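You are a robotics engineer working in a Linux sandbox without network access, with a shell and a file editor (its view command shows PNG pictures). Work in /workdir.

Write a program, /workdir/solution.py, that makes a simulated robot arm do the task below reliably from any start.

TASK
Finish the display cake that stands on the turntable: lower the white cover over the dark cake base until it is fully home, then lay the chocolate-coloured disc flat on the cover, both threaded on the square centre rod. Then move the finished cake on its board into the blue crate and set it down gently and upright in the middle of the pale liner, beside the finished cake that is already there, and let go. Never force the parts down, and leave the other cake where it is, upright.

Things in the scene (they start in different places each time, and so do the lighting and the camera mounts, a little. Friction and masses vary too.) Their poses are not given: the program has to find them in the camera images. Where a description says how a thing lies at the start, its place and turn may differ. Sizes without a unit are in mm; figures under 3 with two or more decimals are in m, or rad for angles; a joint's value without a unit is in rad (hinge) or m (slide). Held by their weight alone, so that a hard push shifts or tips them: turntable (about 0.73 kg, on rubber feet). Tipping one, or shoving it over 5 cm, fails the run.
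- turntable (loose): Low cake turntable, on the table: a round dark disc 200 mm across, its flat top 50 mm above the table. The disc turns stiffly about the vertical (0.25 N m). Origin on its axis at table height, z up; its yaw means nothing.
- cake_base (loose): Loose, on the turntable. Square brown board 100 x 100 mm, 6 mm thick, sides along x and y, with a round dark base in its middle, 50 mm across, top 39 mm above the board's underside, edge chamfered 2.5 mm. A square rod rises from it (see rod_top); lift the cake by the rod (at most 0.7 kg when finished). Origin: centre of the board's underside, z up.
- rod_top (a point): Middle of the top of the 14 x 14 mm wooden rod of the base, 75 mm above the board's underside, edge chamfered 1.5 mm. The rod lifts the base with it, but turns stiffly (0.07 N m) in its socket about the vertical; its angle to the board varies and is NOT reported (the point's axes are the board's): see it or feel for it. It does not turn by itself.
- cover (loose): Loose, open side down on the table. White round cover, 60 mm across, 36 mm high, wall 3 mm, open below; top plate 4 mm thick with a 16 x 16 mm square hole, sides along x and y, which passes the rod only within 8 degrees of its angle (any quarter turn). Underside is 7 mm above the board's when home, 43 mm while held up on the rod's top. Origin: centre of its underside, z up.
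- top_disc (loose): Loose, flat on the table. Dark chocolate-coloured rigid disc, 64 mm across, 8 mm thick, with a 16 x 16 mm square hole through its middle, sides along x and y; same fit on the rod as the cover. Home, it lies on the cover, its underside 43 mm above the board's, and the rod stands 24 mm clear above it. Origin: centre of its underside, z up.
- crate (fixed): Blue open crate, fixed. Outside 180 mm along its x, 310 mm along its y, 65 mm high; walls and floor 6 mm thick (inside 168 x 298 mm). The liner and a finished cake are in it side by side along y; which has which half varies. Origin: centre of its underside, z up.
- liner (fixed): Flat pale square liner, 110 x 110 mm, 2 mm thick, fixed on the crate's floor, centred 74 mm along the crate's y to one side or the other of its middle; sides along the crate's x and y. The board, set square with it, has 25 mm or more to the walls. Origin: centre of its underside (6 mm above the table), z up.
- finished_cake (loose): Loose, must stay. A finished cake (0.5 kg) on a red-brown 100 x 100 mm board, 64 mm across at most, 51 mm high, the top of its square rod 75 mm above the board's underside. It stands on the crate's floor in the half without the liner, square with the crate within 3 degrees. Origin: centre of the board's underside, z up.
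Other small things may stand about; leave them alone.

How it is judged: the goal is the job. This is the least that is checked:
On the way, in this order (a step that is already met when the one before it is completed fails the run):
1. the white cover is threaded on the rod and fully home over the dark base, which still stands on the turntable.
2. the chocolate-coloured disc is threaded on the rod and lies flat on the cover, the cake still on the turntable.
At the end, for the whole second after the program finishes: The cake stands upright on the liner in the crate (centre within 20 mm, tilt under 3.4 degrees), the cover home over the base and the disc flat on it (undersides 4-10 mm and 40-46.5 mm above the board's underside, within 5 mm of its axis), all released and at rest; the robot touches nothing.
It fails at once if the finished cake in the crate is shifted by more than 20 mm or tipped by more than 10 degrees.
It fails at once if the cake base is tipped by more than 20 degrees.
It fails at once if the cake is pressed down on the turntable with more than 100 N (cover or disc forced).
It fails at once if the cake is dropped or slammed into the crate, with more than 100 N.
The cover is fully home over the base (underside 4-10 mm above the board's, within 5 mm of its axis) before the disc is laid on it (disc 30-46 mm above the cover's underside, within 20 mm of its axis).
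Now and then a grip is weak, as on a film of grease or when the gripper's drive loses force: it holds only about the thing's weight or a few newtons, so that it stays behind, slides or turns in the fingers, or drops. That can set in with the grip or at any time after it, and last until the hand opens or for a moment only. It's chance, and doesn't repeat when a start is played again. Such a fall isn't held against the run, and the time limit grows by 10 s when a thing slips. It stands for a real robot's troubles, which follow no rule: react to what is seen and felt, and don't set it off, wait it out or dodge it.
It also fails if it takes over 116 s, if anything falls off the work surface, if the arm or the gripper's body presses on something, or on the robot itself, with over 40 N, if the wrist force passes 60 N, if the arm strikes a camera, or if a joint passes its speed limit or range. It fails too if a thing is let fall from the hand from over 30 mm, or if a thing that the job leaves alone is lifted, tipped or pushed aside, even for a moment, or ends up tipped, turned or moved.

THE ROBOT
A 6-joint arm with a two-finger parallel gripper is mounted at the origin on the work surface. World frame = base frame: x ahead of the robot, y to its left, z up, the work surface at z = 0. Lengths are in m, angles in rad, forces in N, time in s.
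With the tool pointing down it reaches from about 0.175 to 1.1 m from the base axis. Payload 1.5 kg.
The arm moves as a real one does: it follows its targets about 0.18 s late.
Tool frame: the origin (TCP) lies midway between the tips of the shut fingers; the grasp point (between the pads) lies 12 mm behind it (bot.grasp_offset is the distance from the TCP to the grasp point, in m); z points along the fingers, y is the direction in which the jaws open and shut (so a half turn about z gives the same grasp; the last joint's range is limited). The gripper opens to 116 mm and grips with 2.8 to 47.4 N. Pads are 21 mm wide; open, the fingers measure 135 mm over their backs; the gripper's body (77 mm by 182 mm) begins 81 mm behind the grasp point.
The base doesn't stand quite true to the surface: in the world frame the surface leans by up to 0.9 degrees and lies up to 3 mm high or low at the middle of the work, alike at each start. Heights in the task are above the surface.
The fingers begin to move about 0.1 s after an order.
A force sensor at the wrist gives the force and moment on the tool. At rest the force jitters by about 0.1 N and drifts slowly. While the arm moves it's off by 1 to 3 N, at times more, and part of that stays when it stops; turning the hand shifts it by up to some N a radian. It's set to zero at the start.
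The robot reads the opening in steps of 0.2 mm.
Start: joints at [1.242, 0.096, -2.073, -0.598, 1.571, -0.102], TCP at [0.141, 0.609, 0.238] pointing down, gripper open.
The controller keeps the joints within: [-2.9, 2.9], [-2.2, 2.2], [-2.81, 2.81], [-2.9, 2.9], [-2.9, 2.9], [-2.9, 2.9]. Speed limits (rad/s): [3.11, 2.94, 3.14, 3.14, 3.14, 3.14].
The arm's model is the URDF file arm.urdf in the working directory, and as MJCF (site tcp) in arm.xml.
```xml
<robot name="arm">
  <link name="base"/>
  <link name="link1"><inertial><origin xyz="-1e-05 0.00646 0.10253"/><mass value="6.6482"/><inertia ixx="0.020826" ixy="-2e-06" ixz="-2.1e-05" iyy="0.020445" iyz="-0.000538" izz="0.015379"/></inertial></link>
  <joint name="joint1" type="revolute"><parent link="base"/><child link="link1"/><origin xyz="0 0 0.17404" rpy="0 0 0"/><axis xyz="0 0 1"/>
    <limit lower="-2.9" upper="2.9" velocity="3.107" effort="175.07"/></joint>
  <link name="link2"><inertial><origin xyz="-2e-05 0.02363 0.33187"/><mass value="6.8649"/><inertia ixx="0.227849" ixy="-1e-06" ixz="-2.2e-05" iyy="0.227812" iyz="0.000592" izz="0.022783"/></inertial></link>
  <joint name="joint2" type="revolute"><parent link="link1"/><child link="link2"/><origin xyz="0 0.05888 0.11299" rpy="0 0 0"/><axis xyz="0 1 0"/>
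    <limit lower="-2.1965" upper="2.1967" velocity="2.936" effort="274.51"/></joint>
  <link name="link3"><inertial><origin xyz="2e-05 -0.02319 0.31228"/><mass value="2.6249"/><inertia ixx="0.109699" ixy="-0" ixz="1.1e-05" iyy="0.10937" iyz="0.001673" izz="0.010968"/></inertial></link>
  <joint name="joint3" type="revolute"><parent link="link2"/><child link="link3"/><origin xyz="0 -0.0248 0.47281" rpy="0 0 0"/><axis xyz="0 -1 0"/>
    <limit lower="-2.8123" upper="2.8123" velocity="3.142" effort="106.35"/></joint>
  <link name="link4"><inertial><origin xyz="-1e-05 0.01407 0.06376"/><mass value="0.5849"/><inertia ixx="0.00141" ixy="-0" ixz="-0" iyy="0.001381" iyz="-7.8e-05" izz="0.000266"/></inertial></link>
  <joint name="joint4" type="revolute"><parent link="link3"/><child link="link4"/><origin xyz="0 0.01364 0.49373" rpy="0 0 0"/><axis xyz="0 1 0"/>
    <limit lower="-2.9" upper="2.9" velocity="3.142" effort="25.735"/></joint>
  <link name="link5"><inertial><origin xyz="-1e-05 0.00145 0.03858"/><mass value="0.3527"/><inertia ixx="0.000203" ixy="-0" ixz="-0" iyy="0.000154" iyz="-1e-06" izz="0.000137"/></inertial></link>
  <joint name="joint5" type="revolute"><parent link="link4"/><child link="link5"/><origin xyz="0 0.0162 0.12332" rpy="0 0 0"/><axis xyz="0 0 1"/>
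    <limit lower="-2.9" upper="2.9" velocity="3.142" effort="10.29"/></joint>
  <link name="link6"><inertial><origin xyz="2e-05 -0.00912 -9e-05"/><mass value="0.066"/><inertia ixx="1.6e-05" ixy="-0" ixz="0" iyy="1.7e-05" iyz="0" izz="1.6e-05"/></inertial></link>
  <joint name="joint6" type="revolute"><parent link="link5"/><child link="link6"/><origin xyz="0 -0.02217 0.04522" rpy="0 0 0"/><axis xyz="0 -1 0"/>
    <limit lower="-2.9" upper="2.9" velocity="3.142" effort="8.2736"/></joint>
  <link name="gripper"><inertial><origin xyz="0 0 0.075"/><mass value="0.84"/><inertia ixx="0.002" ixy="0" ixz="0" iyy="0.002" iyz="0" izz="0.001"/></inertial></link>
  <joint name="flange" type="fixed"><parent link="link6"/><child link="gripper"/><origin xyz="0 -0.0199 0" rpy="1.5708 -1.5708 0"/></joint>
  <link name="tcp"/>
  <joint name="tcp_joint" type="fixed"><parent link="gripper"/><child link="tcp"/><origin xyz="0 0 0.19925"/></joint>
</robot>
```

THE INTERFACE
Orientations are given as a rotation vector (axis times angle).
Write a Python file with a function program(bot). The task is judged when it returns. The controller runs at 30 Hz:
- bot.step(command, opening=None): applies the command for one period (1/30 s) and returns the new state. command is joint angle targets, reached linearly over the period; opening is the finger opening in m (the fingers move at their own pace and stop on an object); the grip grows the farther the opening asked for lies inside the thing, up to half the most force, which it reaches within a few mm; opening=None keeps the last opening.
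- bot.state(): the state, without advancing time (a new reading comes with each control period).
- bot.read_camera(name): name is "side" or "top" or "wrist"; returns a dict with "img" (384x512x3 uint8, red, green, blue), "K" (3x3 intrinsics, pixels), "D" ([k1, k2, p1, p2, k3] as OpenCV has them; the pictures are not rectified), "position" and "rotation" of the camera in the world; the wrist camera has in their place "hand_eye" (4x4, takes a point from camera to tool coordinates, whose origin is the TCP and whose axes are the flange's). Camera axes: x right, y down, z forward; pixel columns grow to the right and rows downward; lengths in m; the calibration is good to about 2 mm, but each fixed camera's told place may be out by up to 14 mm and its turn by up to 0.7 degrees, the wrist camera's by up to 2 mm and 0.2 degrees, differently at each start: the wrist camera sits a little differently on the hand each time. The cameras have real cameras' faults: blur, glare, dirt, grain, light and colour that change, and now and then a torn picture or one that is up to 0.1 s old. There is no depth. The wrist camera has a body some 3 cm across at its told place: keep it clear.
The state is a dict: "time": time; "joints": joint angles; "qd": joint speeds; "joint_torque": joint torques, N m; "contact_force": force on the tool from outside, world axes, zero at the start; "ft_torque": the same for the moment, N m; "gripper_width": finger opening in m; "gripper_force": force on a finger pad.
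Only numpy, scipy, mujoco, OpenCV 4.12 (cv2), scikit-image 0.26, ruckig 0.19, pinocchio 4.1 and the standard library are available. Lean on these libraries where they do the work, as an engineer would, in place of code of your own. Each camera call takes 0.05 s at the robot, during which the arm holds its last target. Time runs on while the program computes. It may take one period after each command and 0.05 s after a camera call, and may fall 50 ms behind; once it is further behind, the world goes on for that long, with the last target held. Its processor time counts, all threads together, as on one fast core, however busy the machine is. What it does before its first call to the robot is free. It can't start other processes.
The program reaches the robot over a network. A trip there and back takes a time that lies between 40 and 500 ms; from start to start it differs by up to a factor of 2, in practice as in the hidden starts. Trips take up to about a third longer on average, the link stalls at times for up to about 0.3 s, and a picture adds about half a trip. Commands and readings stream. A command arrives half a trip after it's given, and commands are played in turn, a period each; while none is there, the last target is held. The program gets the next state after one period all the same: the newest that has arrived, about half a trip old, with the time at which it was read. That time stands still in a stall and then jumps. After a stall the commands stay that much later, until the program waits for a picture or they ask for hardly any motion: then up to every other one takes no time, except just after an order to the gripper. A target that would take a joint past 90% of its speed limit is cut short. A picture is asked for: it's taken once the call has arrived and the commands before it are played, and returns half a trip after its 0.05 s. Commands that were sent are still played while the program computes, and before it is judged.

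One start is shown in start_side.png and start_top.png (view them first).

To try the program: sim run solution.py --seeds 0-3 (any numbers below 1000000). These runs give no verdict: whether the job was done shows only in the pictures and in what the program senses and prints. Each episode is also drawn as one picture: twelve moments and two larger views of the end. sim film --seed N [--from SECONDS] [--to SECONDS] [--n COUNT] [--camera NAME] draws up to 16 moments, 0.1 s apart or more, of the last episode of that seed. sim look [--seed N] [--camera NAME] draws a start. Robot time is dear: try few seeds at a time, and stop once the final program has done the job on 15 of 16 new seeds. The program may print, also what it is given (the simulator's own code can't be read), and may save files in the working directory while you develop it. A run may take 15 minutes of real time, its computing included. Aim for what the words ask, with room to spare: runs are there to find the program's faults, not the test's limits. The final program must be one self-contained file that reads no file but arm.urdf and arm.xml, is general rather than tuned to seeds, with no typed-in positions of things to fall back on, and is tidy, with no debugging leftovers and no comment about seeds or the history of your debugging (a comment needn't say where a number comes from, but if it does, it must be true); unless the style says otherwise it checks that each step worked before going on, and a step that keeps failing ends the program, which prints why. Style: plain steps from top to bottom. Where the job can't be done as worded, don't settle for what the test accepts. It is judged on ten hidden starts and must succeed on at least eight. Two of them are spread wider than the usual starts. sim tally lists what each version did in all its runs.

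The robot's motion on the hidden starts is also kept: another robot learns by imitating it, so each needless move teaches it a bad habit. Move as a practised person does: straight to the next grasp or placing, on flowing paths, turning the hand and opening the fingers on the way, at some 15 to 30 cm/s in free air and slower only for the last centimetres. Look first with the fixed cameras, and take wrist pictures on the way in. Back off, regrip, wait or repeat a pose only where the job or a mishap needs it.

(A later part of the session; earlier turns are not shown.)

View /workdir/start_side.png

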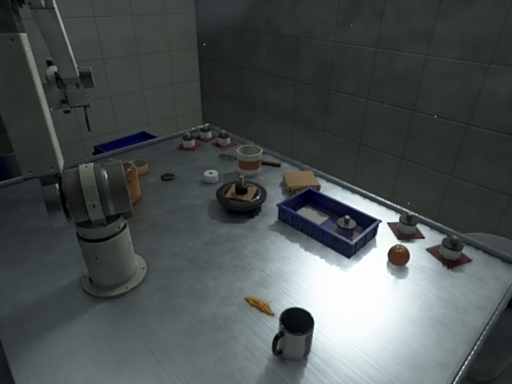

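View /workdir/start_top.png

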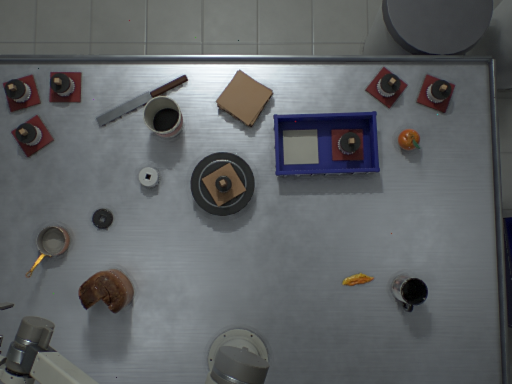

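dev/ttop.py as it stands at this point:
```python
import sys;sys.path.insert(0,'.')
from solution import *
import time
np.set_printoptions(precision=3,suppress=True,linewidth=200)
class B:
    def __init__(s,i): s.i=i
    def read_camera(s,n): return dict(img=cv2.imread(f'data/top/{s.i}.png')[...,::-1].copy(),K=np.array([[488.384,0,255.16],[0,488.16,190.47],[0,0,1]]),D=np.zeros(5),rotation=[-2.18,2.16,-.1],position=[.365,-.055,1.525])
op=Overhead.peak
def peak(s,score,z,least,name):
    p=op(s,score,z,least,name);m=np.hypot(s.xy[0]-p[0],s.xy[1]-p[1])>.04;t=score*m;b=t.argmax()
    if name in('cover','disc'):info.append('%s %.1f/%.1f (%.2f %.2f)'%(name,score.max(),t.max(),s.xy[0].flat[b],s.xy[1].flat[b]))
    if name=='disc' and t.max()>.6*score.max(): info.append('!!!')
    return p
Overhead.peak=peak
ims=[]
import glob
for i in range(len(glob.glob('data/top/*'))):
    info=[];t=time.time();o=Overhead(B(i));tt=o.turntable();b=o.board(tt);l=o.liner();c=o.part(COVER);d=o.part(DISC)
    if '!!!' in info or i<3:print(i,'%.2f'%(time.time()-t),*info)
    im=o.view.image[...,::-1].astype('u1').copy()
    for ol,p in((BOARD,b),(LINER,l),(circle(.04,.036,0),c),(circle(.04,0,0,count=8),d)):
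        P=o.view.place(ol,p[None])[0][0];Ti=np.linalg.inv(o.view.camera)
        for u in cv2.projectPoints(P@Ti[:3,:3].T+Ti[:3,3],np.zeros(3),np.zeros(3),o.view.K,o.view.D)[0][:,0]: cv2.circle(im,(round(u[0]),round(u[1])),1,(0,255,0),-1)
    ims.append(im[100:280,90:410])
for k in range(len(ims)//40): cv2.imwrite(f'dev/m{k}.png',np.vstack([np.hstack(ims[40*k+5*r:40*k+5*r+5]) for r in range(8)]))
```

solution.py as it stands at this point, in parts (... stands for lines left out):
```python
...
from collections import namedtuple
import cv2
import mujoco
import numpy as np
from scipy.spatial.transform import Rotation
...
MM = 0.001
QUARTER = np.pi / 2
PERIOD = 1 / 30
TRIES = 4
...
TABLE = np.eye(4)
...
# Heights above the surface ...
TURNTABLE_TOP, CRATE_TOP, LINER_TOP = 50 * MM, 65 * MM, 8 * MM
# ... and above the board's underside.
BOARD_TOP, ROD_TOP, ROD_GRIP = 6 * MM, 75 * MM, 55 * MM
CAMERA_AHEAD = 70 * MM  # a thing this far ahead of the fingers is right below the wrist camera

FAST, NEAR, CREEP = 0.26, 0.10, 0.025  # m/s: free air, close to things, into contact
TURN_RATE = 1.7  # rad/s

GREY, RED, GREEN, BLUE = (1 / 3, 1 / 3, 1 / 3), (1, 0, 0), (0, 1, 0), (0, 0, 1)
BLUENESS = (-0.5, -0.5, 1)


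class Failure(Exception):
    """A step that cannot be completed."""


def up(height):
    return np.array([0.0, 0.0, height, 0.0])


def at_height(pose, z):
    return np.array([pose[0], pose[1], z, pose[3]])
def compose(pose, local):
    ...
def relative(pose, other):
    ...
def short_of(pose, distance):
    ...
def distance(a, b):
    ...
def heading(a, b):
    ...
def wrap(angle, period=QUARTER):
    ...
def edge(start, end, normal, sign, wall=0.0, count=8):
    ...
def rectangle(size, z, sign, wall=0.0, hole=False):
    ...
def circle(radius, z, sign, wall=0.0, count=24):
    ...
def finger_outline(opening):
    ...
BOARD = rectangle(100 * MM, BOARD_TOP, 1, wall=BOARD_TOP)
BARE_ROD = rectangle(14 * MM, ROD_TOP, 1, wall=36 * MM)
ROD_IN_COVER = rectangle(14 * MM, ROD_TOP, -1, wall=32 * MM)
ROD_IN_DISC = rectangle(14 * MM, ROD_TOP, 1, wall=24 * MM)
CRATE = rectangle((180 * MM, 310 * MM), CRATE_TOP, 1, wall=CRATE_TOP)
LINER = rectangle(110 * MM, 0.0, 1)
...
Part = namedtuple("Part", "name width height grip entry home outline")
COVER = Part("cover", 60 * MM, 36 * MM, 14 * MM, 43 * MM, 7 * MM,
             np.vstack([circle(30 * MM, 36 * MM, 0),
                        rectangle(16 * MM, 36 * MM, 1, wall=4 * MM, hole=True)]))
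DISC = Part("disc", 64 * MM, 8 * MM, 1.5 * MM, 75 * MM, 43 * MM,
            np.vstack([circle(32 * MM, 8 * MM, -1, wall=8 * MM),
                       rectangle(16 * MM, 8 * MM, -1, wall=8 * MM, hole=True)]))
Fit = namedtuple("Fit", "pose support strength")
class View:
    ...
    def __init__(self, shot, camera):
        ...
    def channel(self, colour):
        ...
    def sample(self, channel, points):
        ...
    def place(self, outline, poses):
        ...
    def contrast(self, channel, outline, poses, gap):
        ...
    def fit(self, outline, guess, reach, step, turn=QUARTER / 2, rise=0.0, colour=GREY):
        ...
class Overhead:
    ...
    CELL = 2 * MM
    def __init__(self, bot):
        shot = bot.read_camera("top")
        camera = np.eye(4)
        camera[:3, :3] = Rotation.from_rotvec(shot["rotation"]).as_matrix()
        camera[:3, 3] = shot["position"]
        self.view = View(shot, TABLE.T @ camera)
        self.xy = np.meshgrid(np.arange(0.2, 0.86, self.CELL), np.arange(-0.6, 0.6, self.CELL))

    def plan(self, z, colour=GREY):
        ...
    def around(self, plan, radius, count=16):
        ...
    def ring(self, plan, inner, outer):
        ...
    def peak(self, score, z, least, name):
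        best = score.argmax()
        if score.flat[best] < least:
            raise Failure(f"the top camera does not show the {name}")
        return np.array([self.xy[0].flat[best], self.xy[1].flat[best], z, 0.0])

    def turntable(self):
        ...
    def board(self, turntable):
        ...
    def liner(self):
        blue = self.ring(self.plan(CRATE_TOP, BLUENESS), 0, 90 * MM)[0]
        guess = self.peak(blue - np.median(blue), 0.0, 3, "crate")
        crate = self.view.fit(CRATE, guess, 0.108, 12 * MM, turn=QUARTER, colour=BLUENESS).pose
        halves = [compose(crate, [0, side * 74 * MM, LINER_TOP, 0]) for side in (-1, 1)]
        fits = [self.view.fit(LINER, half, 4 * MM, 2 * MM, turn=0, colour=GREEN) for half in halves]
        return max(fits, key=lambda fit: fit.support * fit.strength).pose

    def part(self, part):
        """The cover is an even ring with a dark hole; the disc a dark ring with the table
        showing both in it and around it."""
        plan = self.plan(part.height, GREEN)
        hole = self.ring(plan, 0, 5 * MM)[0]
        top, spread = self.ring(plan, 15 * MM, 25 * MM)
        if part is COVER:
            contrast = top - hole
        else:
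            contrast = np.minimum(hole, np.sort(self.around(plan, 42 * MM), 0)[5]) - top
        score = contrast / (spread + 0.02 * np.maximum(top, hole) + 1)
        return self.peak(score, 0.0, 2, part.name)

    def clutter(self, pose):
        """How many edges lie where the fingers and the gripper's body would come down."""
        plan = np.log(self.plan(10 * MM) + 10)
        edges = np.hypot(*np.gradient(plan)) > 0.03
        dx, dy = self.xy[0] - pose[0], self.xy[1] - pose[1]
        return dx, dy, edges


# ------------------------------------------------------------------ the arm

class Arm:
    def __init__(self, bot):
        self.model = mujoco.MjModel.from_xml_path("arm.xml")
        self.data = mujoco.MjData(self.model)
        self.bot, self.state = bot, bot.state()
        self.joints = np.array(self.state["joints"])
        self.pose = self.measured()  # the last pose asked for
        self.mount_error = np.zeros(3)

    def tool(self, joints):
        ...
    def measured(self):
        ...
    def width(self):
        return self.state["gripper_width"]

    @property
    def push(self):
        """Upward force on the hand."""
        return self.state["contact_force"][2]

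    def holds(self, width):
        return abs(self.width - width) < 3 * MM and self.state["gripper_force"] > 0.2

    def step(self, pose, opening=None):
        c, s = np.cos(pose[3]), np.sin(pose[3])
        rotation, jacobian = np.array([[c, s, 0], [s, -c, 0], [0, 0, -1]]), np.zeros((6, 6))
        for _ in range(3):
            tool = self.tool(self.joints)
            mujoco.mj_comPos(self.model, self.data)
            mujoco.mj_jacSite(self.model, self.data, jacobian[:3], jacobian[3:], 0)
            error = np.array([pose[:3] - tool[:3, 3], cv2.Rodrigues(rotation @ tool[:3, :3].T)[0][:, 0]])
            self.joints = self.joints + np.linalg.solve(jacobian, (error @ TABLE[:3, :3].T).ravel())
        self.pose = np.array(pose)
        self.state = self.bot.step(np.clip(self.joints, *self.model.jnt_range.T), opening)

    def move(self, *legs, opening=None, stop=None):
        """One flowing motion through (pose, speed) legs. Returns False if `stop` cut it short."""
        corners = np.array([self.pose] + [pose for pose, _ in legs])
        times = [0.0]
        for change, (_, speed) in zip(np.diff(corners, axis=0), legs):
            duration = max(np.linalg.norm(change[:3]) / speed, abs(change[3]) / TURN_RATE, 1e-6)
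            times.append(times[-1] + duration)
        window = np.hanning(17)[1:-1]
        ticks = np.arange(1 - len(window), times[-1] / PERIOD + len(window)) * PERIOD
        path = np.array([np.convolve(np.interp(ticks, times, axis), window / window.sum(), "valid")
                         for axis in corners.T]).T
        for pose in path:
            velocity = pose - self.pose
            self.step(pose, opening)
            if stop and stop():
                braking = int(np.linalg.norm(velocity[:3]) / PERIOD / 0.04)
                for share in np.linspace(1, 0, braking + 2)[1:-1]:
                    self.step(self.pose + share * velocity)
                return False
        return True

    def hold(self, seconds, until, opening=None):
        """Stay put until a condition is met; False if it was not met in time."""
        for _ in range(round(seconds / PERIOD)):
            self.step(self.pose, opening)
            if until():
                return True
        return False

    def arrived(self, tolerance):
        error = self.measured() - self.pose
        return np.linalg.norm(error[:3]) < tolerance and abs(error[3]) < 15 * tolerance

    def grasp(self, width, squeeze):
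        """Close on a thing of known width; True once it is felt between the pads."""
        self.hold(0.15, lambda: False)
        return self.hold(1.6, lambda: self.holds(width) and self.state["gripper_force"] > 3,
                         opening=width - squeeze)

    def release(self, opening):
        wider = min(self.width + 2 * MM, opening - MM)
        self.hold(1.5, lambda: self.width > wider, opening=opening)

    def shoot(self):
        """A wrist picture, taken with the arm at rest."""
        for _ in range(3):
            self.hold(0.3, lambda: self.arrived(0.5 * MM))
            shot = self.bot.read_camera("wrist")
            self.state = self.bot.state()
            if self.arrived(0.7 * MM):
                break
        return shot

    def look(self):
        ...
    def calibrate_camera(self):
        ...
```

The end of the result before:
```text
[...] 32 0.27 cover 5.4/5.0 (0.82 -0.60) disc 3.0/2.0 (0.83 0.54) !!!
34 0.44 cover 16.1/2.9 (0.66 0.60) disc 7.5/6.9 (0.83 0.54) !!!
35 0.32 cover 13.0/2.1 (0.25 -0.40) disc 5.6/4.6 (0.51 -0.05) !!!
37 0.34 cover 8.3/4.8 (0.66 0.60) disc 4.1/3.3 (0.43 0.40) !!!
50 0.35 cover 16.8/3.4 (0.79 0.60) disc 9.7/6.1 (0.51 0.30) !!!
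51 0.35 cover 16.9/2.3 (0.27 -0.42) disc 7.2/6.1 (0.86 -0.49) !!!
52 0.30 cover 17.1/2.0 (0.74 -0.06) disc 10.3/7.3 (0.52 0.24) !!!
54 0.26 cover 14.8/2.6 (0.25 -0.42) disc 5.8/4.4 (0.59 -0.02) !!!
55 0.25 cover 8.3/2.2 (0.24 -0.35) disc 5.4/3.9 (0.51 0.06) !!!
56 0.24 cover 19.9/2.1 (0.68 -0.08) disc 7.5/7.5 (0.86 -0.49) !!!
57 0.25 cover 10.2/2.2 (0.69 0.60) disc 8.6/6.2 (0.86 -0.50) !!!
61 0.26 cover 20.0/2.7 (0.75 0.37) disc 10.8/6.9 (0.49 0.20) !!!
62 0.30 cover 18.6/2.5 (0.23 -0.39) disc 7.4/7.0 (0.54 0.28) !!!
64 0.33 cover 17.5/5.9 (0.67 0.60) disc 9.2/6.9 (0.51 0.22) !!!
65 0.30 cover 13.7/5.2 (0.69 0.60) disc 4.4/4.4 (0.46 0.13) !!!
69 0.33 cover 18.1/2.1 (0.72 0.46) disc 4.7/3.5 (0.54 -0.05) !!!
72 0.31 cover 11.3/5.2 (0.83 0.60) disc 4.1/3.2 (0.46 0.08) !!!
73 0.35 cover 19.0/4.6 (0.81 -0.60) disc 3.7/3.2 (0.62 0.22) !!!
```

```bash
cd /workdir; python - <<'E'
s=open('solution.py').read()
a=s.index("    def part(self, part):");b=s.index("# ------------------------------------------------------------------ the arm")
s=s[:a]+'''    def part(self, part, turntable):
        """The cover is an even ring with a dark hole. The disc is a dark ring with the table
        showing in it and around it, where a finished cake has warm-coloured wood and board."""
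        plan = self.plan(part.height)
        hole = self.ring(plan, 0, 5 * MM)[0]
        top, spread = self.ring(plan, 15 * MM, 25 * MM)
        warmth = self.plan(part.height, WARMTH)
        warmth -= np.median(self.around(warmth, 80 * MM, 8), 0)
        if part is COVER:
            contrast = top - hole
        else:
            contrast = np.minimum(hole, np.sort(self.around(plan, 39 * MM), 0)[5]) - top
        contrast -= 2 * np.maximum(self.ring(warmth, 36 * MM, 48 * MM)[0] - 3, 0)
        score = contrast / (spread + 0.02 * np.maximum(top, hole) + 1)
        return self.peak(score * (distance(self.xy, turntable) > 0.1), 0.0, 1.8, part.name)

    def clutter(self, grasp, turntable):
        """How much edge lies where the fingers and the gripper's body would come down."""
        points = np.array([compose(grasp, [x * MM, side * y * MM, 0, 0])[:3]
                           for x, y in FOOTPRINT for side in (-1, 1)])
        edges = np.hypot(*np.gradient(np.log(self.view.channel(GREY) + 10)))
        seen = self.view.sample(edges, points[None])[0] * (distance(points.T, turntable) > 0.11)
        return np.clip(seen / 0.03 - 0.5, 0, 1).mean()


'''+s[b:]
s=s.replace("BLUENESS = (-0.5, -0.5, 1)","BLUENESS, WARMTH = (-0.5, -0.5, 1), (1, -0.5, -0.5)")
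s=s.replace('''        best = score.argmax()
''','''        score = np.pad(score[20:-20, 20:-20], 20)  # the map's margin lacks surroundings
        best = score.argmax()
''').replace("np.arange(0.2, 0.86, self.CELL), np.arange(-0.6, 0.6, self.CELL)","np.arange(0.16, 0.88, self.CELL), np.arange(-0.62, 0.62, self.CELL)")
open('solution.py','w').write(s)
E
sed -i 's/o.part(COVER)/o.part(COVER,tt)/;s/o.part(DISC)/o.part(DISC,tt)/; s/p=op(s,score,z,least,name);/p=op(s,score,z,least,name);score=np.pad(score[20:-20,20:-20],20);/; s/if name==.disc. and t.max()>.6\*score.max()/if name in("disc","cover") and (t.max()>.4*score.max() or score.max()<4)/' dev/ttop.py; python dev/ttop.py
```

View /workdir/dev/m0.png

View /workdir/dev/m1.png

```text
0 0.51 cover 19.7/2.2 (0.36 -0.53) disc 12.0/0.7 (0.75 0.34)
1 0.40 cover 10.4/1.9 (0.66 0.40) disc 7.1/0.9 (0.68 0.42)
2 0.48 cover 18.6/2.4 (0.70 0.34) disc 8.1/1.2 (0.66 0.23)
3 0.47 cover 7.7/2.3 (0.63 0.28) disc 2.9/1.1 (0.61 0.20) !!!
21 0.49 cover 18.7/2.9 (0.81 0.30) disc 2.8/1.1 (0.62 0.27) !!!
32 0.59 cover 5.2/1.6 (0.63 0.39) disc 3.1/1.0 (0.41 0.35) !!!
34 0.55 cover 15.7/1.9 (0.29 0.53) disc 7.4/3.8 (0.83 0.54) !!!
37 0.45 cover 8.1/1.9 (0.82 0.16) disc 3.4/0.9 (0.71 -0.54) !!!
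42 0.41 cover 16.6/1.7 (0.44 -0.39) disc 3.8/1.2 (0.80 -0.46) !!!
66 0.32 cover 18.3/1.9 (0.79 0.23) disc 7.5/3.7 (0.84 0.58) !!!
73 0.57 cover 18.4/3.1 (0.62 0.36) disc 3.3/1.0 (0.65 0.36) !!!
78 0.36 cover 7.1/1.7 (0.55 -0.20) disc 3.3/1.0 (0.57 0.38) !!!
```

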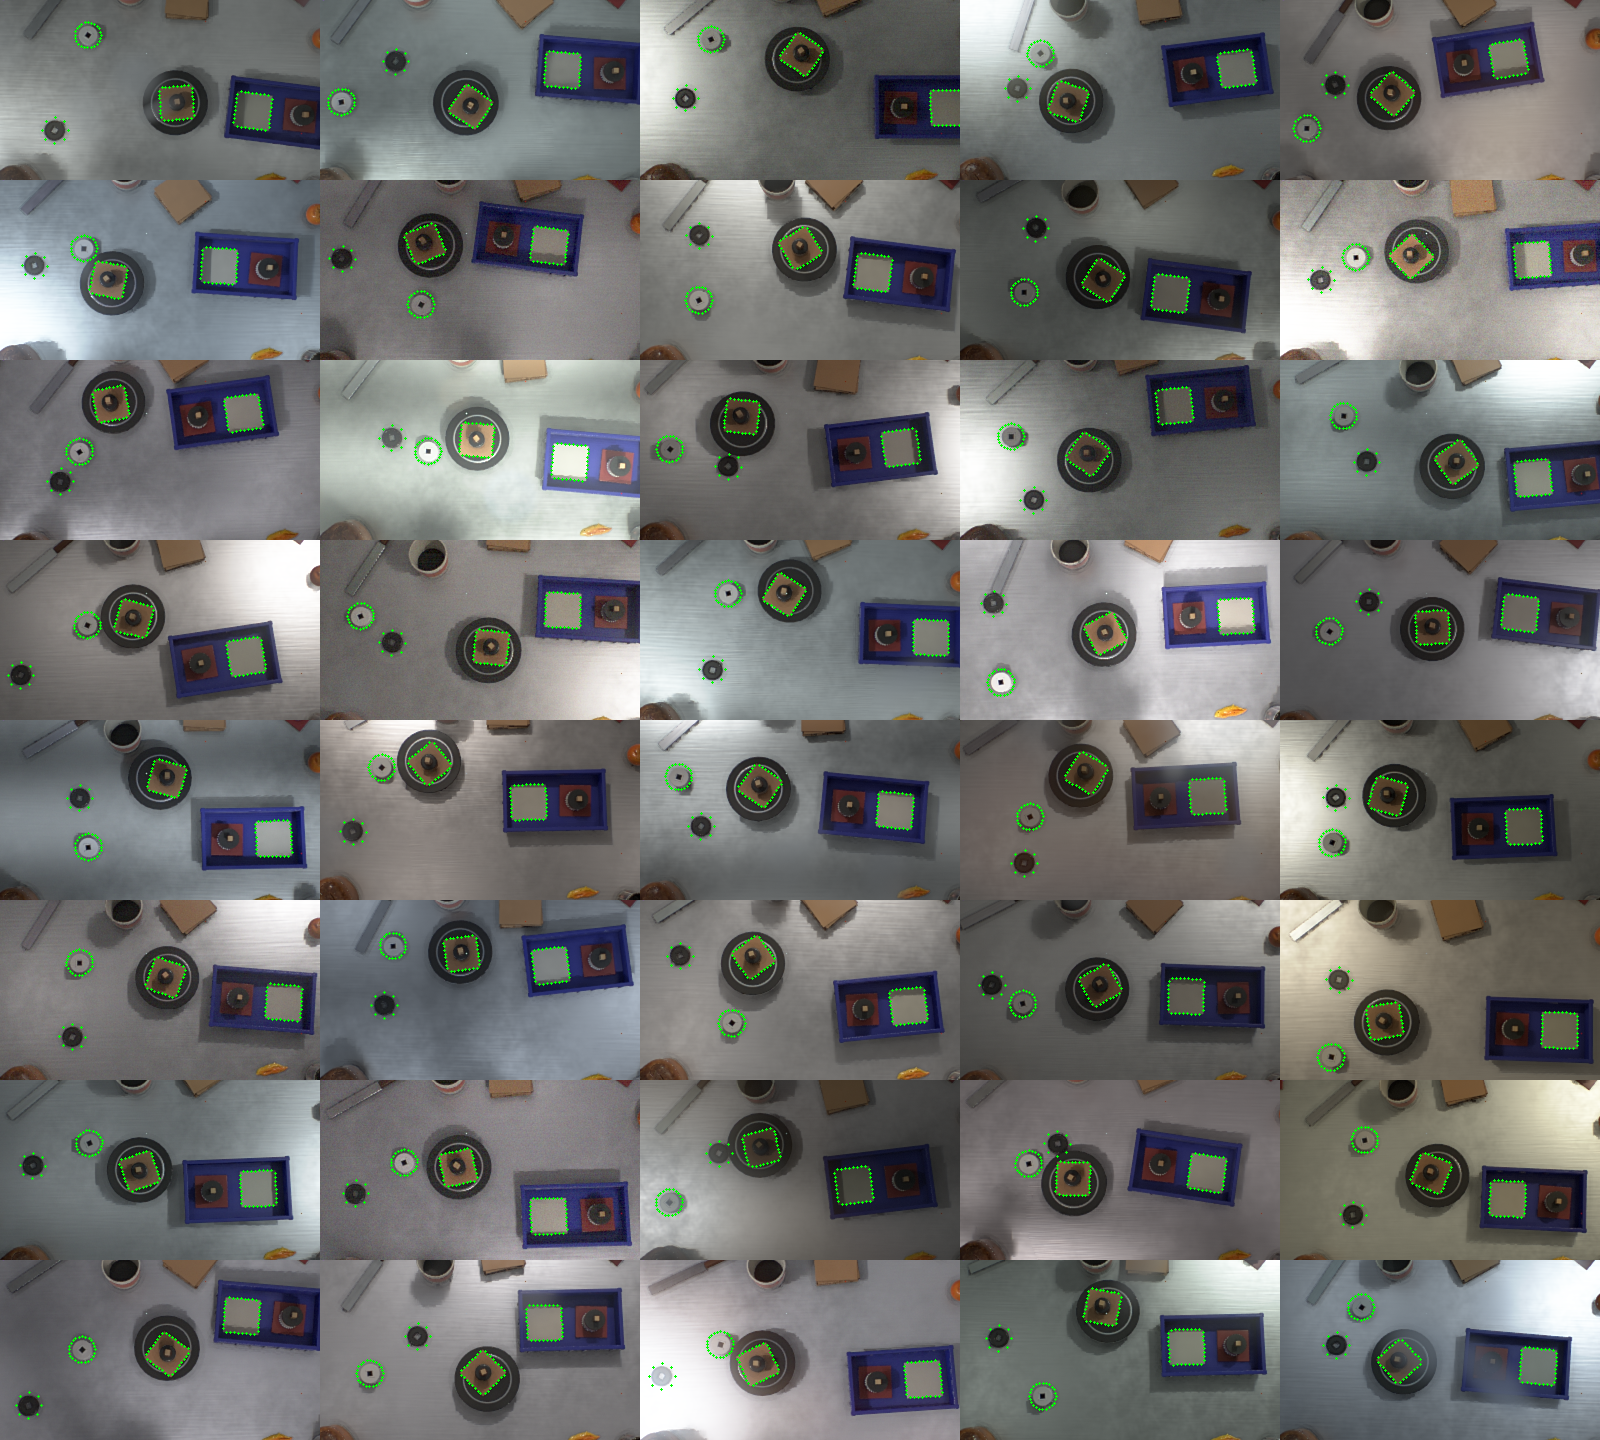

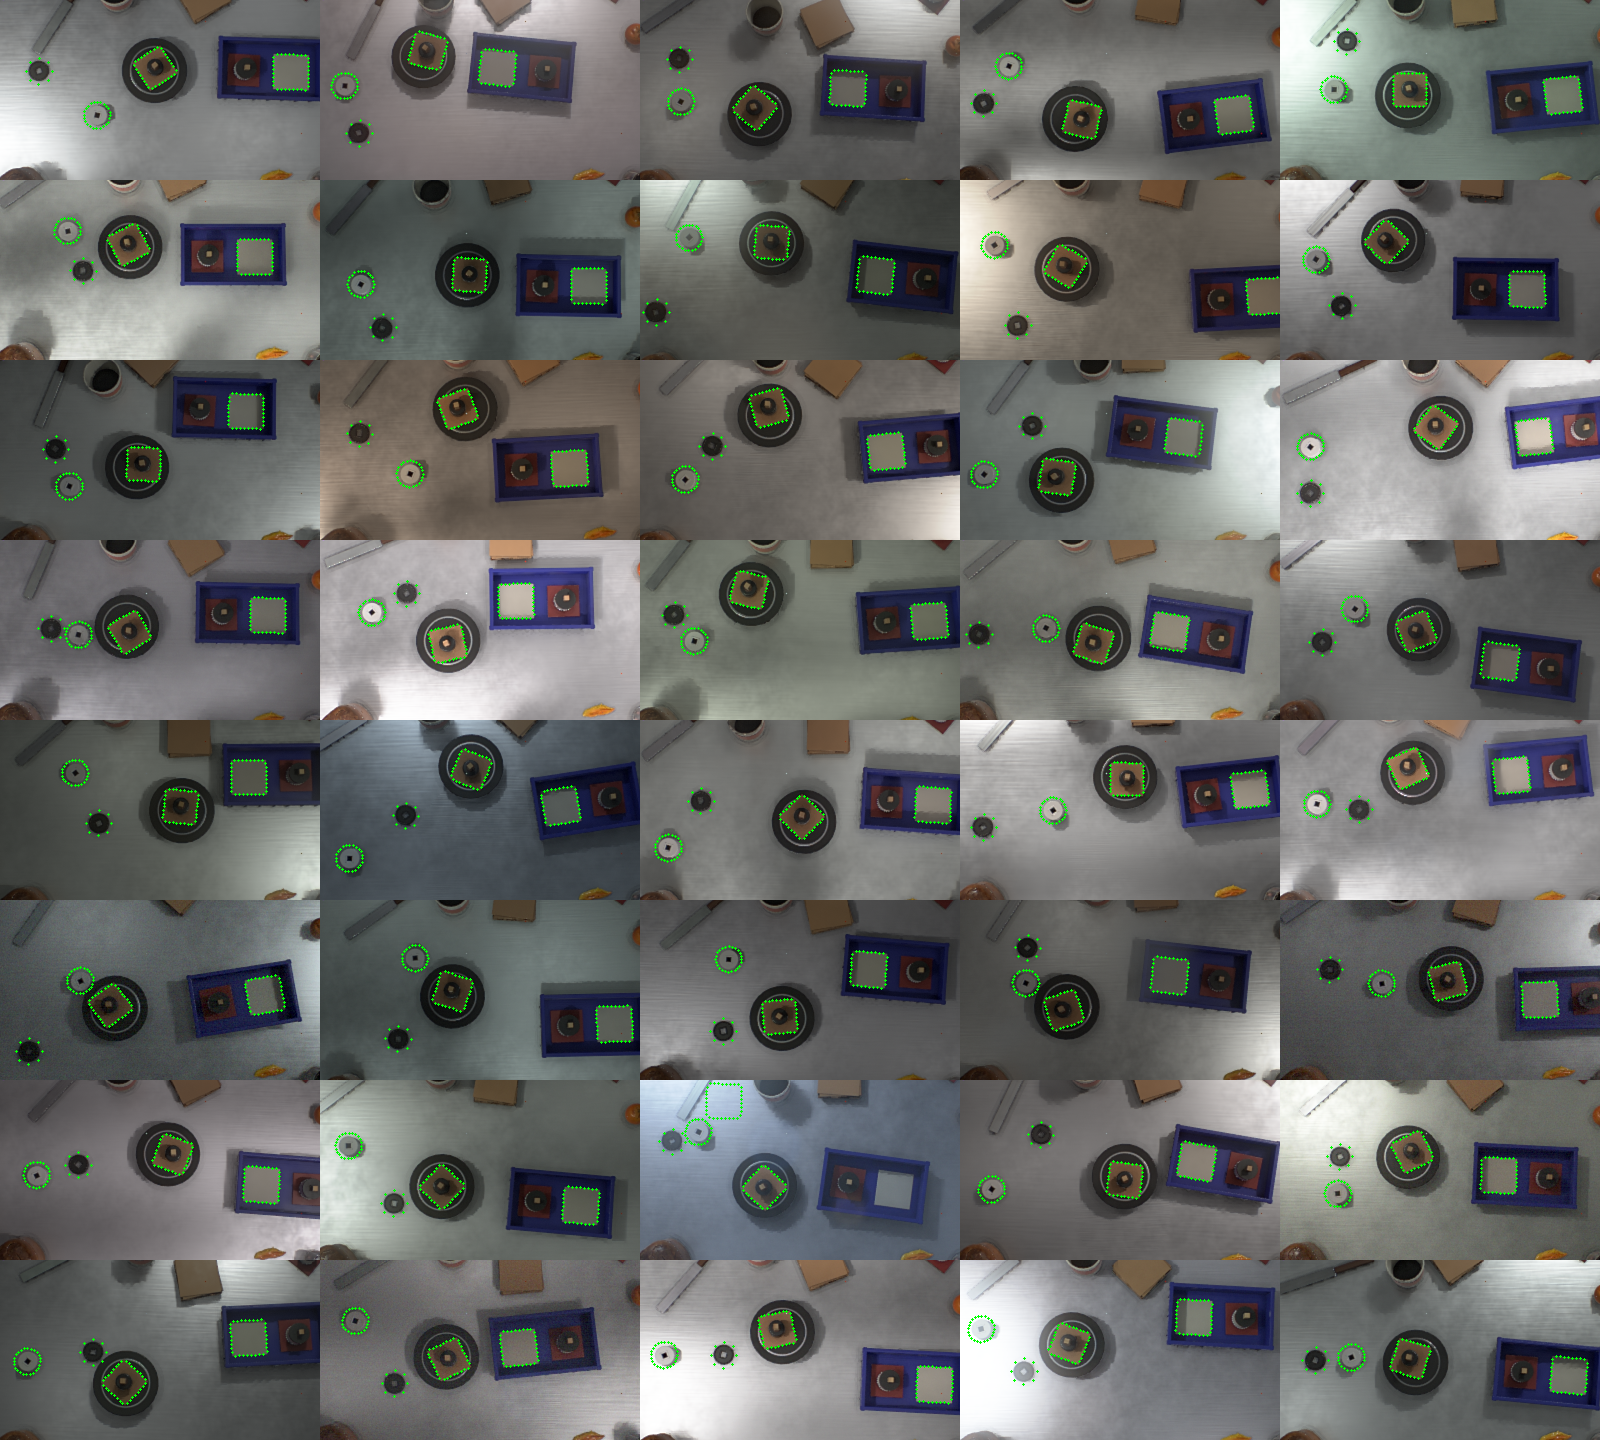

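```bash
cd /workdir; python - <<'E'
s=open('solution.py').read()
s=s.replace('''        self.xy = np.meshgrid''','''        tint = np.median(self.view.image[::4, ::4], (0, 1))
        self.view.image *= tint.mean() / tint
        self.xy = np.meshgrid''')
s=s.replace('''self.ring(self.plan(CRATE_TOP, BLUENESS), 0, 90 * MM)[0]
        guess = self.peak(blue - np.median(blue), 0.0, 3, "crate")''','''self.plan(CRATE_TOP, BLUENESS) / (self.plan(CRATE_TOP) + 20)
        guess = self.peak(self.ring(blue, 0, 90 * MM)[0], 0.0, 0.03, "crate")''')
a=s.index("    def clutter(");b=s.index("# ------------------------------------------------------------------ the arm")
s=s[:a]+'''    def clutter(self, points):
        """From 0 to 1, how much of an edge the picture shows at each point."""
        edges = np.hypot(*np.gradient(np.log(self.view.channel(GREY) + 10)))
        return np.clip(self.view.sample(edges, points) / 0.03 - 0.5, 0, 1)


'''+s[b:]
s=s.replace('''def up(height):''','''class Mishap(Exception):
    """A try that went wrong; `where` is about where the thing now is."""

    def __init__(self, what, where):
        super().__init__(what)
        self.where = where


def up(height):''')
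s=s.replace("BLUENESS, WARMTH = (-0.5, -0.5, 1), (1, -0.5, -0.5)","BLUENESS, REDNESS, BROWNNESS = (-0.5, -0.5, 1), (1, -0.5, -0.5), (1, 0, -1)").replace("WARMTH","REDNESS")
a=s.index("    def holds(");b=s.index("    def step(")
s=s[:a]+'''    def empty(self):
        """True when the fingers have closed as far as asked without meeting anything."""
        return self.width < self.opening + 0.8 * MM and self.state["gripper_force"] < 0.5

'''+s[b:]
s=s.replace("        self.mount_error = np.zeros(3)\n","        self.opening = self.width  # the last opening asked for\n        self.mount_error = np.zeros(3)\n")
s=s.replace("        self.pose = np.array(pose)\n","        self.pose, self.opening = np.array(pose), opening or self.opening\n")
a=s.index("    def grasp(");b=s.index("    def shoot(")
s=s[:a]+'''    def grasp(self, width, squeeze):
        """Close on a thing of known width; True once it is felt between the pads."""
        return self.hold(1.8, lambda: abs(self.width - width) < 3 * MM
                         and self.state["gripper_force"] > 3, opening=width - squeeze)

    def release(self, opening):
        self.hold(0.2, lambda: False, opening=opening)

'''+s[b:]
s=s.replace('''        """One flowing motion through (pose, speed) legs. Returns False if `stop` cut it short."""''','''        """One flowing motion through (pose, speed) legs.

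        Returns None, or where the hand was when the condition `stop` cut the motion short.
        """''').replace('''                braking = int''','''                where = self.measured()
                braking = int''').replace('''                return False
        return True

    def hold''','''                return where
        return None

    def hold''')
s+='''

def reachable(pose):
    """Whether the last joint can give the hand this yaw here."""
    shoulder = np.arctan2(pose[1], pose[0]) - np.arcsin(0.064 / np.hypot(pose[0], pose[1]))
    return abs(shoulder - pose[3]) < 2.7


def hand_pose(target, held, yaw):
    """Where the hand must be, turned about to `yaw`, for what it holds to lie square on `target`."""
    options = [relative_to_hand(target + [0, 0, 0, k * QUARTER], held) for k in range(-8, 9)]
    return min(filter(reachable, options), key=lambda pose: abs(pose[3] - yaw))


def relative_to_hand(target, held):
    return compose(target, relative(held, np.zeros(4)))


# ------------------------------------------------------------------ the job

class Scene:
    """Where the things are thought to be."""

    def __init__(self, bot):
        for left in reversed(range(TRIES)):
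            try:
                self.overhead = Overhead(bot)
                self.turntable = self.overhead.turntable()
                self.board = self.overhead.board(self.turntable)
                self.liner = self.overhead.liner()
                self.spots = {p.name: self.overhead.part(p, self.turntable) for p in (COVER, DISC)}
                break
            except Failure:
                if not left:
                    raise
        self.rod = self.board.copy()  # the board's origin, turned as the rod is
        self.shift = np.zeros(4)

    def correct(self, told, seen):
        """Move everything by the top camera's error, which a wrist picture has just shown."""
        error = (seen - told) * [1, 1, 0, 0]
        for pose in (self.shift, self.turntable, self.board, self.rod, self.liner, *self.spots.values()):
            pose += error


def rise_and_go(arm, scene, goal, opening):
    """With an empty hand, go to `goal`, first getting clear of the cake if the hand is at it."""
    legs = []
    if distance(arm.pose, scene.rod) < 0.1 or arm.pose[2] < goal[2] - 0.02:
        clear = at_height(arm.pose, max(arm.pose[2], min(goal[2], 0.2), SAFE))
        share = min(1.0, 0.06 / max(distance(clear, goal), MM))
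        legs = [(clear, 1.8 * NEAR), (at_height(clear + share * (goal - clear), clear[2]), FAST)]
    arm.move(*legs, (goal, FAST), opening=opening)


def grasp_yaw(arm, scene, part, lying, hole_known):
    """The hand's yaw for a grasp: clear of neighbours, the camera towards the rod and, for the
    disc, the jaws square with its hole so that they can take the rod afterwards."""
    ahead = heading(lying, scene.rod)
    yaws = lying[3] + np.radians(np.arange(-360, 360, 10))
    poses = np.array([pose for pose in (np.append(lying[:3], yaw) for yaw in yaws) if reachable(pose)])
    fingers, body = (np.array([[compose(pose, [x * MM, side * y * MM, 0, 0]) for x in xs for y in ys
                                for side in (-1, 1)] for pose in poses])
                     for xs, ys in (((-13, 0, 13), (43, 49, 55)), ((-42, -21, 0, 21, 42), (60, 70, 80, 90, 100))))
    cost = 0.1 * np.abs(wrap(poses[:, 3] - ahead, 2 * np.pi)) + 0.01 * np.abs(poses[:, 3] - arm.pose[3])
    if part is DISC and hole_known:
        cost += 0.1 * (np.abs(wrap(poses[:, 3] - lying[3])) > 0.01)
    cost += 50 * np.maximum(0.045 - distance(fingers.T, scene.rod), 0).max(0)
    if lying[2] < TURNTABLE_TOP / 2:
        cost += 50 * np.maximum(0.108 - distance(fingers.T, scene.turntable), 0).max(0)
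        cost += 50 * np.maximum(0.035 - distance(body.T, scene.rod), 0).max(0)
        for points, weight in ((fingers, 1.0), (body, 0.7)):
            unknown = distance(points.T, scene.turntable) > 0.108
            for spot in scene.spots.values():
                unknown &= distance(points.T, spot) > 0.04
            cost += weight * (scene.overhead.clutter((points - scene.shift)[..., :3]) * unknown.T).mean(1)
    return poses[cost.argmin(), 3]


def sight_part(arm, scene, part):
    """Go to where the top camera saw the part and measure it with the wrist camera."""
    spot = scene.spots[part.name]
    hover = np.array([*spot[:2], HOVER, grasp_yaw(arm, scene, part, spot, hole_known=False)])
    rise_and_go(arm, scene, hover, part.width + JAW_ROOM)
    reach = 16 * MM if scene.shift.any() else 36 * MM
    for _ in range(2):
        fit = arm.look().fit(part.outline, spot, reach, 2 * MM)
        if fit.support > 0.55:
            if not scene.shift.any():
                scene.correct(spot, fit.pose)
            return fit.pose
        reach = 44 * MM
    raise Mishap(f"the {part.name} is not where the top camera showed it", spot)


def search_part(arm, scene, part, where):
    """Find a part again from above: on the table, the turntable, the board or the rod."""
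    def level_at(pose):
        if distance(pose, scene.rod) < 20 * MM:
            return TURNTABLE_TOP + part.entry
        if distance(pose, scene.rod) < 80 * MM:
            return TURNTABLE_TOP + BOARD_TOP
        return TURNTABLE_TOP if distance(pose, scene.turntable) < 0.1 else 0.0

    for height, reach in ((SAFE + 0.02, 60 * MM), (SAFE + 0.12, 0.18)):
        hover = np.array([*where[:2], height, arm.pose[3]])
        rise_and_go(arm, scene, hover, part.width + 2 * JAW_ROOM)
        view = arm.look()
        if is_home(view, scene, part):
            return None
        fits = [view.fit(part.outline, at_height(where, z), reach, 3 * MM) for z in (0.0, TURNTABLE_TOP)]
        fits.append(view.fit(part.outline, scene.rod + up(part.entry), 15 * MM, 3 * MM))
        # Slide each find along its line of sight to whatever could carry it there.
        found = []
        for fit in fits:
            sight = fit.pose[:3] + [0, 0, part.height] - view.eye
            guess = fit.pose + np.append(sight * (level_at(fit.pose) - fit.pose[2]) / sight[2], 0)
            found.append(view.fit(part.outline, guess, 4 * MM, 2 * MM))
        best = max(found, key=lambda fit: fit.support)
        if best.support > 0.6:
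            return best.pose
    raise Failure(f"the {part.name} cannot be found lying flat")


def pick_up(arm, scene, part, lying):
    """Grasp the part; returns its pose in the hand."""
    grasp = np.array([*lying[:2], lying[2] + part.grip, grasp_yaw(arm, scene, part, lying, hole_known=True)])
    above = at_height(grasp, max(min(arm.pose[2] - 10 * MM, SAFE), grasp[2] + 30 * MM))
    arm.move((above, FAST / 2), (grasp + up(10 * MM), 1.5 * NEAR), (grasp, 2 * CREEP),
             opening=part.width + JAW_ROOM)
    if not arm.grasp(part.width, PART_SQUEEZE):
        arm.release(part.width + JAW_ROOM)
        raise Mishap(f"no firm grip on the {part.name}", lying)
    return relative(grasp, lying)


def put_back(arm, part, lying, held, why):
    """Lay the part down where it came from, to take it afresh."""
    down = hand_pose(lying, held, arm.pose[3]) + up(MM)
    down[2] = max(down[2], lying[2] + part.grip)
    clear = max(arm.pose[2], TURNTABLE_TOP + ROD_TOP + 20 * MM + part.grip)
    lost = arm.move((at_height(arm.pose, clear), NEAR), (at_height(down, clear), FAST),
                    (down + up(15 * MM), 1.5 * NEAR), (down, CREEP), stop=arm.empty)
    arm.release(part.width + JAW_ROOM)
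    raise Mishap(why, lying if lost is None else lost)


def sight_rod(view, scene, part):
    """Update the board's and the rod's poses; False if the picture does not show them."""
    board = view.fit(BOARD, scene.board, 18 * MM, 3 * MM, colour=BROWNNESS)
    if part is COVER:
        rod = view.fit(BARE_ROD, board.pose, 2 * MM, MM, colour=RED)
    else:
        rod = view.fit(ROD_IN_COVER, np.append(board.pose[:3], scene.rod[3]), 2 * MM, MM, turn=0.2, colour=BLUE)
    if board.support < 0.5 or rod.support < 0.6:
        return False
    if part is COVER:
        scene.correct(scene.board, board.pose)
    scene.board, scene.rod = board.pose, rod.pose
    return True


def is_home(view, scene, part):
    sign, colour = (1, BLUE) if part is COVER else (-1, RED)
    rim = circle(part.width / 2, part.home + part.height, sign, wall=part.height, count=36)
    return view.fit(rim, scene.rod, 2 * MM, MM, turn=0, colour=colour).support > 0.6


def thread(arm, scene, part, lying, held):
    """Carry the part to the rod, look at both, and lower it until it is home."""
    if part is COVER:  # the rod's angle is not known yet
        over = np.append(scene.rod[:3], arm.pose[3])
    else:
        over = hand_pose(scene.rod, held, (arm.pose[3] + heading(scene.rod, scene.liner)) / 2)
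    hover = short_of(at_height(over, TURNTABLE_TOP + ROD_TOP + 20 * MM + part.grip), CAMERA_AHEAD)
    lift = at_height(arm.pose, min(max(arm.pose[2] + 40 * MM, 75 * MM + part.grip), hover[2]))
    if distance(arm.pose, scene.rod) < 0.1:
        lift = at_height(arm.pose, hover[2] + 10 * MM)
    lost = arm.move((lift, 1.8 * NEAR), (hover, FAST), stop=arm.empty)
    if lost is not None:
        raise Mishap(f"the {part.name} slipped out of the fingers", lost)

    for _ in range(TRIES):
        view = arm.look()
        if arm.empty():
            raise Mishap(f"the {part.name} slipped out of the fingers", arm.pose)
        if sight_rod(view, scene, part):
            break
    else:
        raise Failure("the wrist camera does not show the rod")
    hand = arm.measured()
    fit = view.fit(part.outline, compose(hand, held), 4 * MM, MM, turn=0.25)
    seen = relative(hand, fit.pose)
    print(part.name, "held", held, "seen", seen, fit[1:])
    if part is COVER:
        if fit.support < 0.6 or distance(seen, held) > 2.5 * MM:
            put_back(arm, part, lying, held, f"the {part.name} shifted in the fingers")
        held = seen

    seat = hand_pose(scene.rod, held, arm.pose[3])
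    entry, home = seat + up(part.entry), seat + up(part.home + 0.3 * MM)
    rest = arm.push
    stopped = arm.move((at_height(seat, hover[2]), 1.5 * NEAR),
                       (entry + up(5 * MM), 2 * CREEP if part is DISC else NEAR),
                       (entry - up(7 * MM), CREEP), (home + up(4 * MM), 0.7 * NEAR), (home, CREEP),
                       stop=lambda: arm.empty() or arm.push - rest > JAM_FORCE)
    if stopped is not None and arm.empty():
        raise Mishap(f"the {part.name} slipped out of the fingers", stopped)
    if stopped is not None and stopped[2] > home[2] + 2 * MM:
        put_back(arm, part, lying, held + up(stopped[2] - arm.pose[2]), f"the {part.name} caught on the rod")
    arm.release(part.width + JAW_ROOM)
    if not any(is_home(arm.look(), scene, part) for _ in range(2)):
        raise Mishap(f"the {part.name} is not home", scene.rod)


def add_part(arm, scene, part):
    where = None
    for _ in range(TRIES):
        try:
            lying = sight_part(arm, scene, part) if where is None else search_part(arm, scene, part, where)
            if lying is not None:
                held = pick_up(arm, scene, part, lying)
                thread(arm, scene, part, lying, held)
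            return
        except Mishap as mishap:
            print(f"Trying again: {mishap}.")
            where = mishap.where
    raise Failure(f"the {part.name} could not be put on the rod in {TRIES} tries")


def search_cake(arm, scene, where):
    """Find the cake again from above: on the turntable, in the crate or on the table."""
    rise_and_go(arm, scene, np.array([*where[:2], SAFE + 0.02, arm.pose[3]]), DISC.width + JAW_ROOM)
    for _ in range(2):
        view = arm.look()
        board = max((view.fit(BOARD, at_height(where, z), 52 * MM, 4 * MM, colour=BROWNNESS)
                     for z in (TURNTABLE_TOP, LINER_TOP, 0.0)), key=lambda fit: fit.strength)
        rod = view.fit(ROD_IN_DISC, board.pose, 4 * MM, MM, colour=RED)
        if board.support > 0.5 and rod.support > 0.5:
            scene.board, scene.rod = board.pose, rod.pose
            return
    raise Failure("the cake cannot be found standing upright")


def take_cake(arm, scene):
    """Grasp the rod by its flats; returns the board's pose in the hand."""
    grasp = hand_pose(scene.rod + up(ROD_GRIP), np.zeros(4), arm.pose[3])
    legs = [(at_height(grasp, arm.pose[2]), FAST / 2)] if arm.pose[2] > grasp[2] else []
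    arm.move(*legs, (grasp, NEAR))
    if not arm.grasp(14 * MM, ROD_SQUEEZE):
        arm.release(DISC.width)
        raise Mishap("no firm grip on the rod", scene.board)
    return relative(grasp, np.append(scene.rod[:3], scene.board[3]))


def unhidden(view, outline, pose, board):
    """The points of an outline at `pose` that the board in the hand does not hide."""
    points = view.place(outline, pose[None])[0][0]
    crossing = view.eye + (points - view.eye) * (view.eye[2] - board[2]) / (view.eye[2] - points[:, 2:])
    return outline[[np.abs(relative(board, np.append(p, 0))[:2]).max() > 58 * MM for p in crossing]]


def set_down_cake(arm, scene, held):
    """Carry the cake to the liner, look at both, and lower it until the liner takes its weight."""
    over = hand_pose(scene.liner, held, (arm.pose[3] + heading(scene.rod, scene.liner)) / 2)
    hover = short_of(at_height(over, CARRY + ROD_GRIP), 55 * MM)
    lift = at_height(arm.pose, hover[2])
    lost = arm.move((lift, NEAR), (hover, 0.85 * FAST), stop=arm.empty)
    if lost is not None:
        raise Mishap("the cake slipped out of the fingers", lost)

    for _ in range(TRIES):
        view = arm.look()
        if arm.empty():
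            raise Mishap("the cake slipped out of the fingers", arm.pose)
        hand = arm.measured()
        board = view.fit(BOARD, compose(hand, held), 6 * MM, 3 * MM, colour=BROWNNESS)
        liner = view.fit(unhidden(view, LINER, scene.liner, board.pose), scene.liner,
                         21 * MM, 3 * MM, turn=0.1, colour=GREEN)
        print("board", relative(hand, board.pose), held, board[1:], "liner", liner.pose - scene.liner, liner[1:])
        if liner.support > 0.6 and board.support > 0.4:
            break
    else:
        raise Failure("the wrist camera does not show the liner and the board")
    scene.liner, held[3] = liner.pose, board.pose[3] - hand[3]

    down, rest = hand_pose(scene.liner, held, arm.pose[3]), arm.push

    def landed():
        return arm.empty() or arm.push - rest > 3

    touch = arm.move((at_height(down, hover[2]), 1.3 * NEAR), (down + up(12 * MM), NEAR),
                     (down - up(0.3 * MM), CREEP), stop=landed)
    if touch is None and not arm.hold(1.0, landed):
        touch = arm.move((down - up(5 * MM), CREEP / 5), stop=landed)
        if touch is None:
            raise Failure("the cake does not touch down on the liner")
    if arm.empty():
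        raise Mishap("the cake slipped out of the fingers", arm.measured())
    if touch is not None and touch[2] > down[2] + 25 * MM:
        raise Failure("the cake met something above the liner")
    arm.release(45 * MM)
    scene.board = scene.rod = compose(arm.pose, held)


def on_liner(scene):
    return (distance(scene.board, scene.liner) < 10 * MM and scene.board[2] < TURNTABLE_TOP / 2
            and abs(wrap(scene.board[3] - scene.liner[3])) < 0.15)


def crate_cake(arm, scene):
    for _ in range(TRIES):
        try:
            held = take_cake(arm, scene)
            set_down_cake(arm, scene, held)
            board = arm.look().fit(BOARD, scene.liner, 6 * MM, 3 * MM, turn=0.1, colour=BROWNNESS)
            print("final", board.pose - scene.liner, board[1:])
            if board.support < 0.5:
                raise Mishap("the cake is not seen on the liner", scene.liner)
            arm.move((arm.pose + up(70 * MM), 1.5 * NEAR))
            return
        except Mishap as mishap:
            print(f"Trying again: {mishap}.")
            search_cake(arm, scene, mishap.where)
            if on_liner(scene):
                return
    raise Failure(f"the cake could not be set on the liner in {TRIES} tries")


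def program(bot):
    arm = Arm(bot)
    try:
        scene = Scene(bot)
        arm.calibrate_camera()
        add_part(arm, scene, COVER)
        add_part(arm, scene, DISC)
        crate_cake(arm, scene)
        print("The finished cake stands on the liner.")
    except Failure as failure:
        print(f"Stopped: {failure}.")
'''
s=s.replace("TURN_RATE = 1.7  # rad/s\n","""TURN_RATE = 1.7  # rad/s
HOVER, SAFE = 85 * MM, 142 * MM  # fingertips when looking at a part, and when clear of the rod
CARRY = 95 * MM  # a board this high passes over the crate and the cake in it

JAW_ROOM = 20 * MM
PART_SQUEEZE, ROD_SQUEEZE = 2 * MM, 3 * MM
JAM_FORCE = 6.0  # N
""")
open('solution.py','w').write(s)
E
cat > dev/hook.py <<'E'

import pickle, time as _t, sys as _sys
np.set_printoptions(precision=4, suppress=True, linewidth=200)
_LOG = dict(steps=[], fits=[], views=[])
_step, _fit, _prog, _vinit = Arm.step, View.fit, program, View.__init__
_ARM = [None]
def _s(self, pose, opening=None):
    _ARM[0] = self
    _step(self, pose, opening)
    f=_sys._getframe(2)
    _LOG['steps'].append(dict(self.state, pose=self.pose, meas=self.measured(), op=self.opening, fn=f.f_code.co_name))
def _v(self, shot, camera):
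    _vinit(self, shot, camera); self.n = len(_LOG['views']); _LOG['views'].append(dict(shot=shot, camera=camera, hand=_ARM[0] and _ARM[0].measured(), t=_ARM[0] and _ARM[0].state['time']))
def _f(self, outline, guess, *a, **k):
    r = _fit(self, outline, guess, *a, **k)
    _LOG['fits'].append(dict(n=self.n, outline=outline, guess=np.array(guess), a=a, k=k, pose=r.pose.copy(), support=r.support, strength=r.strength, fn=_sys._getframe(1).f_code.co_name))
    return r
Arm.step, View.fit, View.__init__ = _s, _f, _v
def program(bot):
    try: _prog(bot)
    finally:
        name='/workdir/data/run_%d.pkl' % (_t.time() * 1000); print(name)
        pickle.dump(_LOG, open(name, 'wb'))
E
cat > dev/go.sh <<'E'
cd /workdir; cat solution.py dev/hook.py $2 > dev/run.py; sim run dev/run.py --seeds $1
E
cat > dev/show.py <<'E'
import sys,pickle,glob;sys.path.insert(0,'/workdir')
from solution import *
np.set_printoptions(precision=1,suppress=True,linewidth=200)
def load(k): return pickle.load(open(sorted(glob.glob('/workdir/data/run_*'))[k] if isinstance(k,int) else k,'rb'))
def draw(L,n,f=2,crop=(60,300,136,376)):
    V=L['views'][n];v=View(V['shot'],V['camera']);y0,y1,x0,x1=crop
    im=cv2.resize(V['shot']['img'][y0:y1,x0:x1,::-1],None,fx=f,fy=f,interpolation=cv2.INTER_CUBIC);Ti=np.linalg.inv(v.camera)
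    for F in L['fits']:
        if F['n']==n:
            P=v.place(F['outline'],F['pose'][None])[0][0].astype(float)
            for u in cv2.projectPoints(P@Ti[:3,:3].T+Ti[:3,3],np.zeros(3),np.zeros(3),v.K,v.D)[0][:,0]: cv2.circle(im,(round((u[0]-x0+.5)*f),round((u[1]-y0+.5)*f)),1,(0,255,0),-1)
    return im
def sheet(a,name,w=4):
    a=a+[a[0]*0]*(-len(a)%w);cv2.imwrite(name,np.vstack([np.hstack(a[i:i+w]) for i in range(0,len(a),w)]))
if __name__=='__main__':
    k=sys.argv[1];L=load(k if k[0]=='/' else int(k))
    for F in L['fits']: print(F['n'],F['fn'],F['pose']*[1e3,1e3,1e3,57.3],(F['pose']-F['guess'])*[1e3,1e3,1e3,57.3],'%.2f %.0f'%(F['support'],F['strength']))
    sheet([draw(L,n) for n in range(2,len(L['views']))],'/workdir/dev/m0.png')
    if len(sys.argv)>2:
      for s in L['steps'][::int(sys.argv[2])]: print('%.2f'%s['time'],s['fn'],s['pose']*[1e3,1e3,1e3,57.3],s['meas']*[1e3,1e3,1e3,57.3],s['contact_force'],'%.1f %.1f %.1f'%(s['op']*1e3,s['gripper_width']*1e3,s['gripper_force']))
E
python dev/ttop.py | tail -3; bash dev/go.sh 1; python dev/show.py -1 6
```

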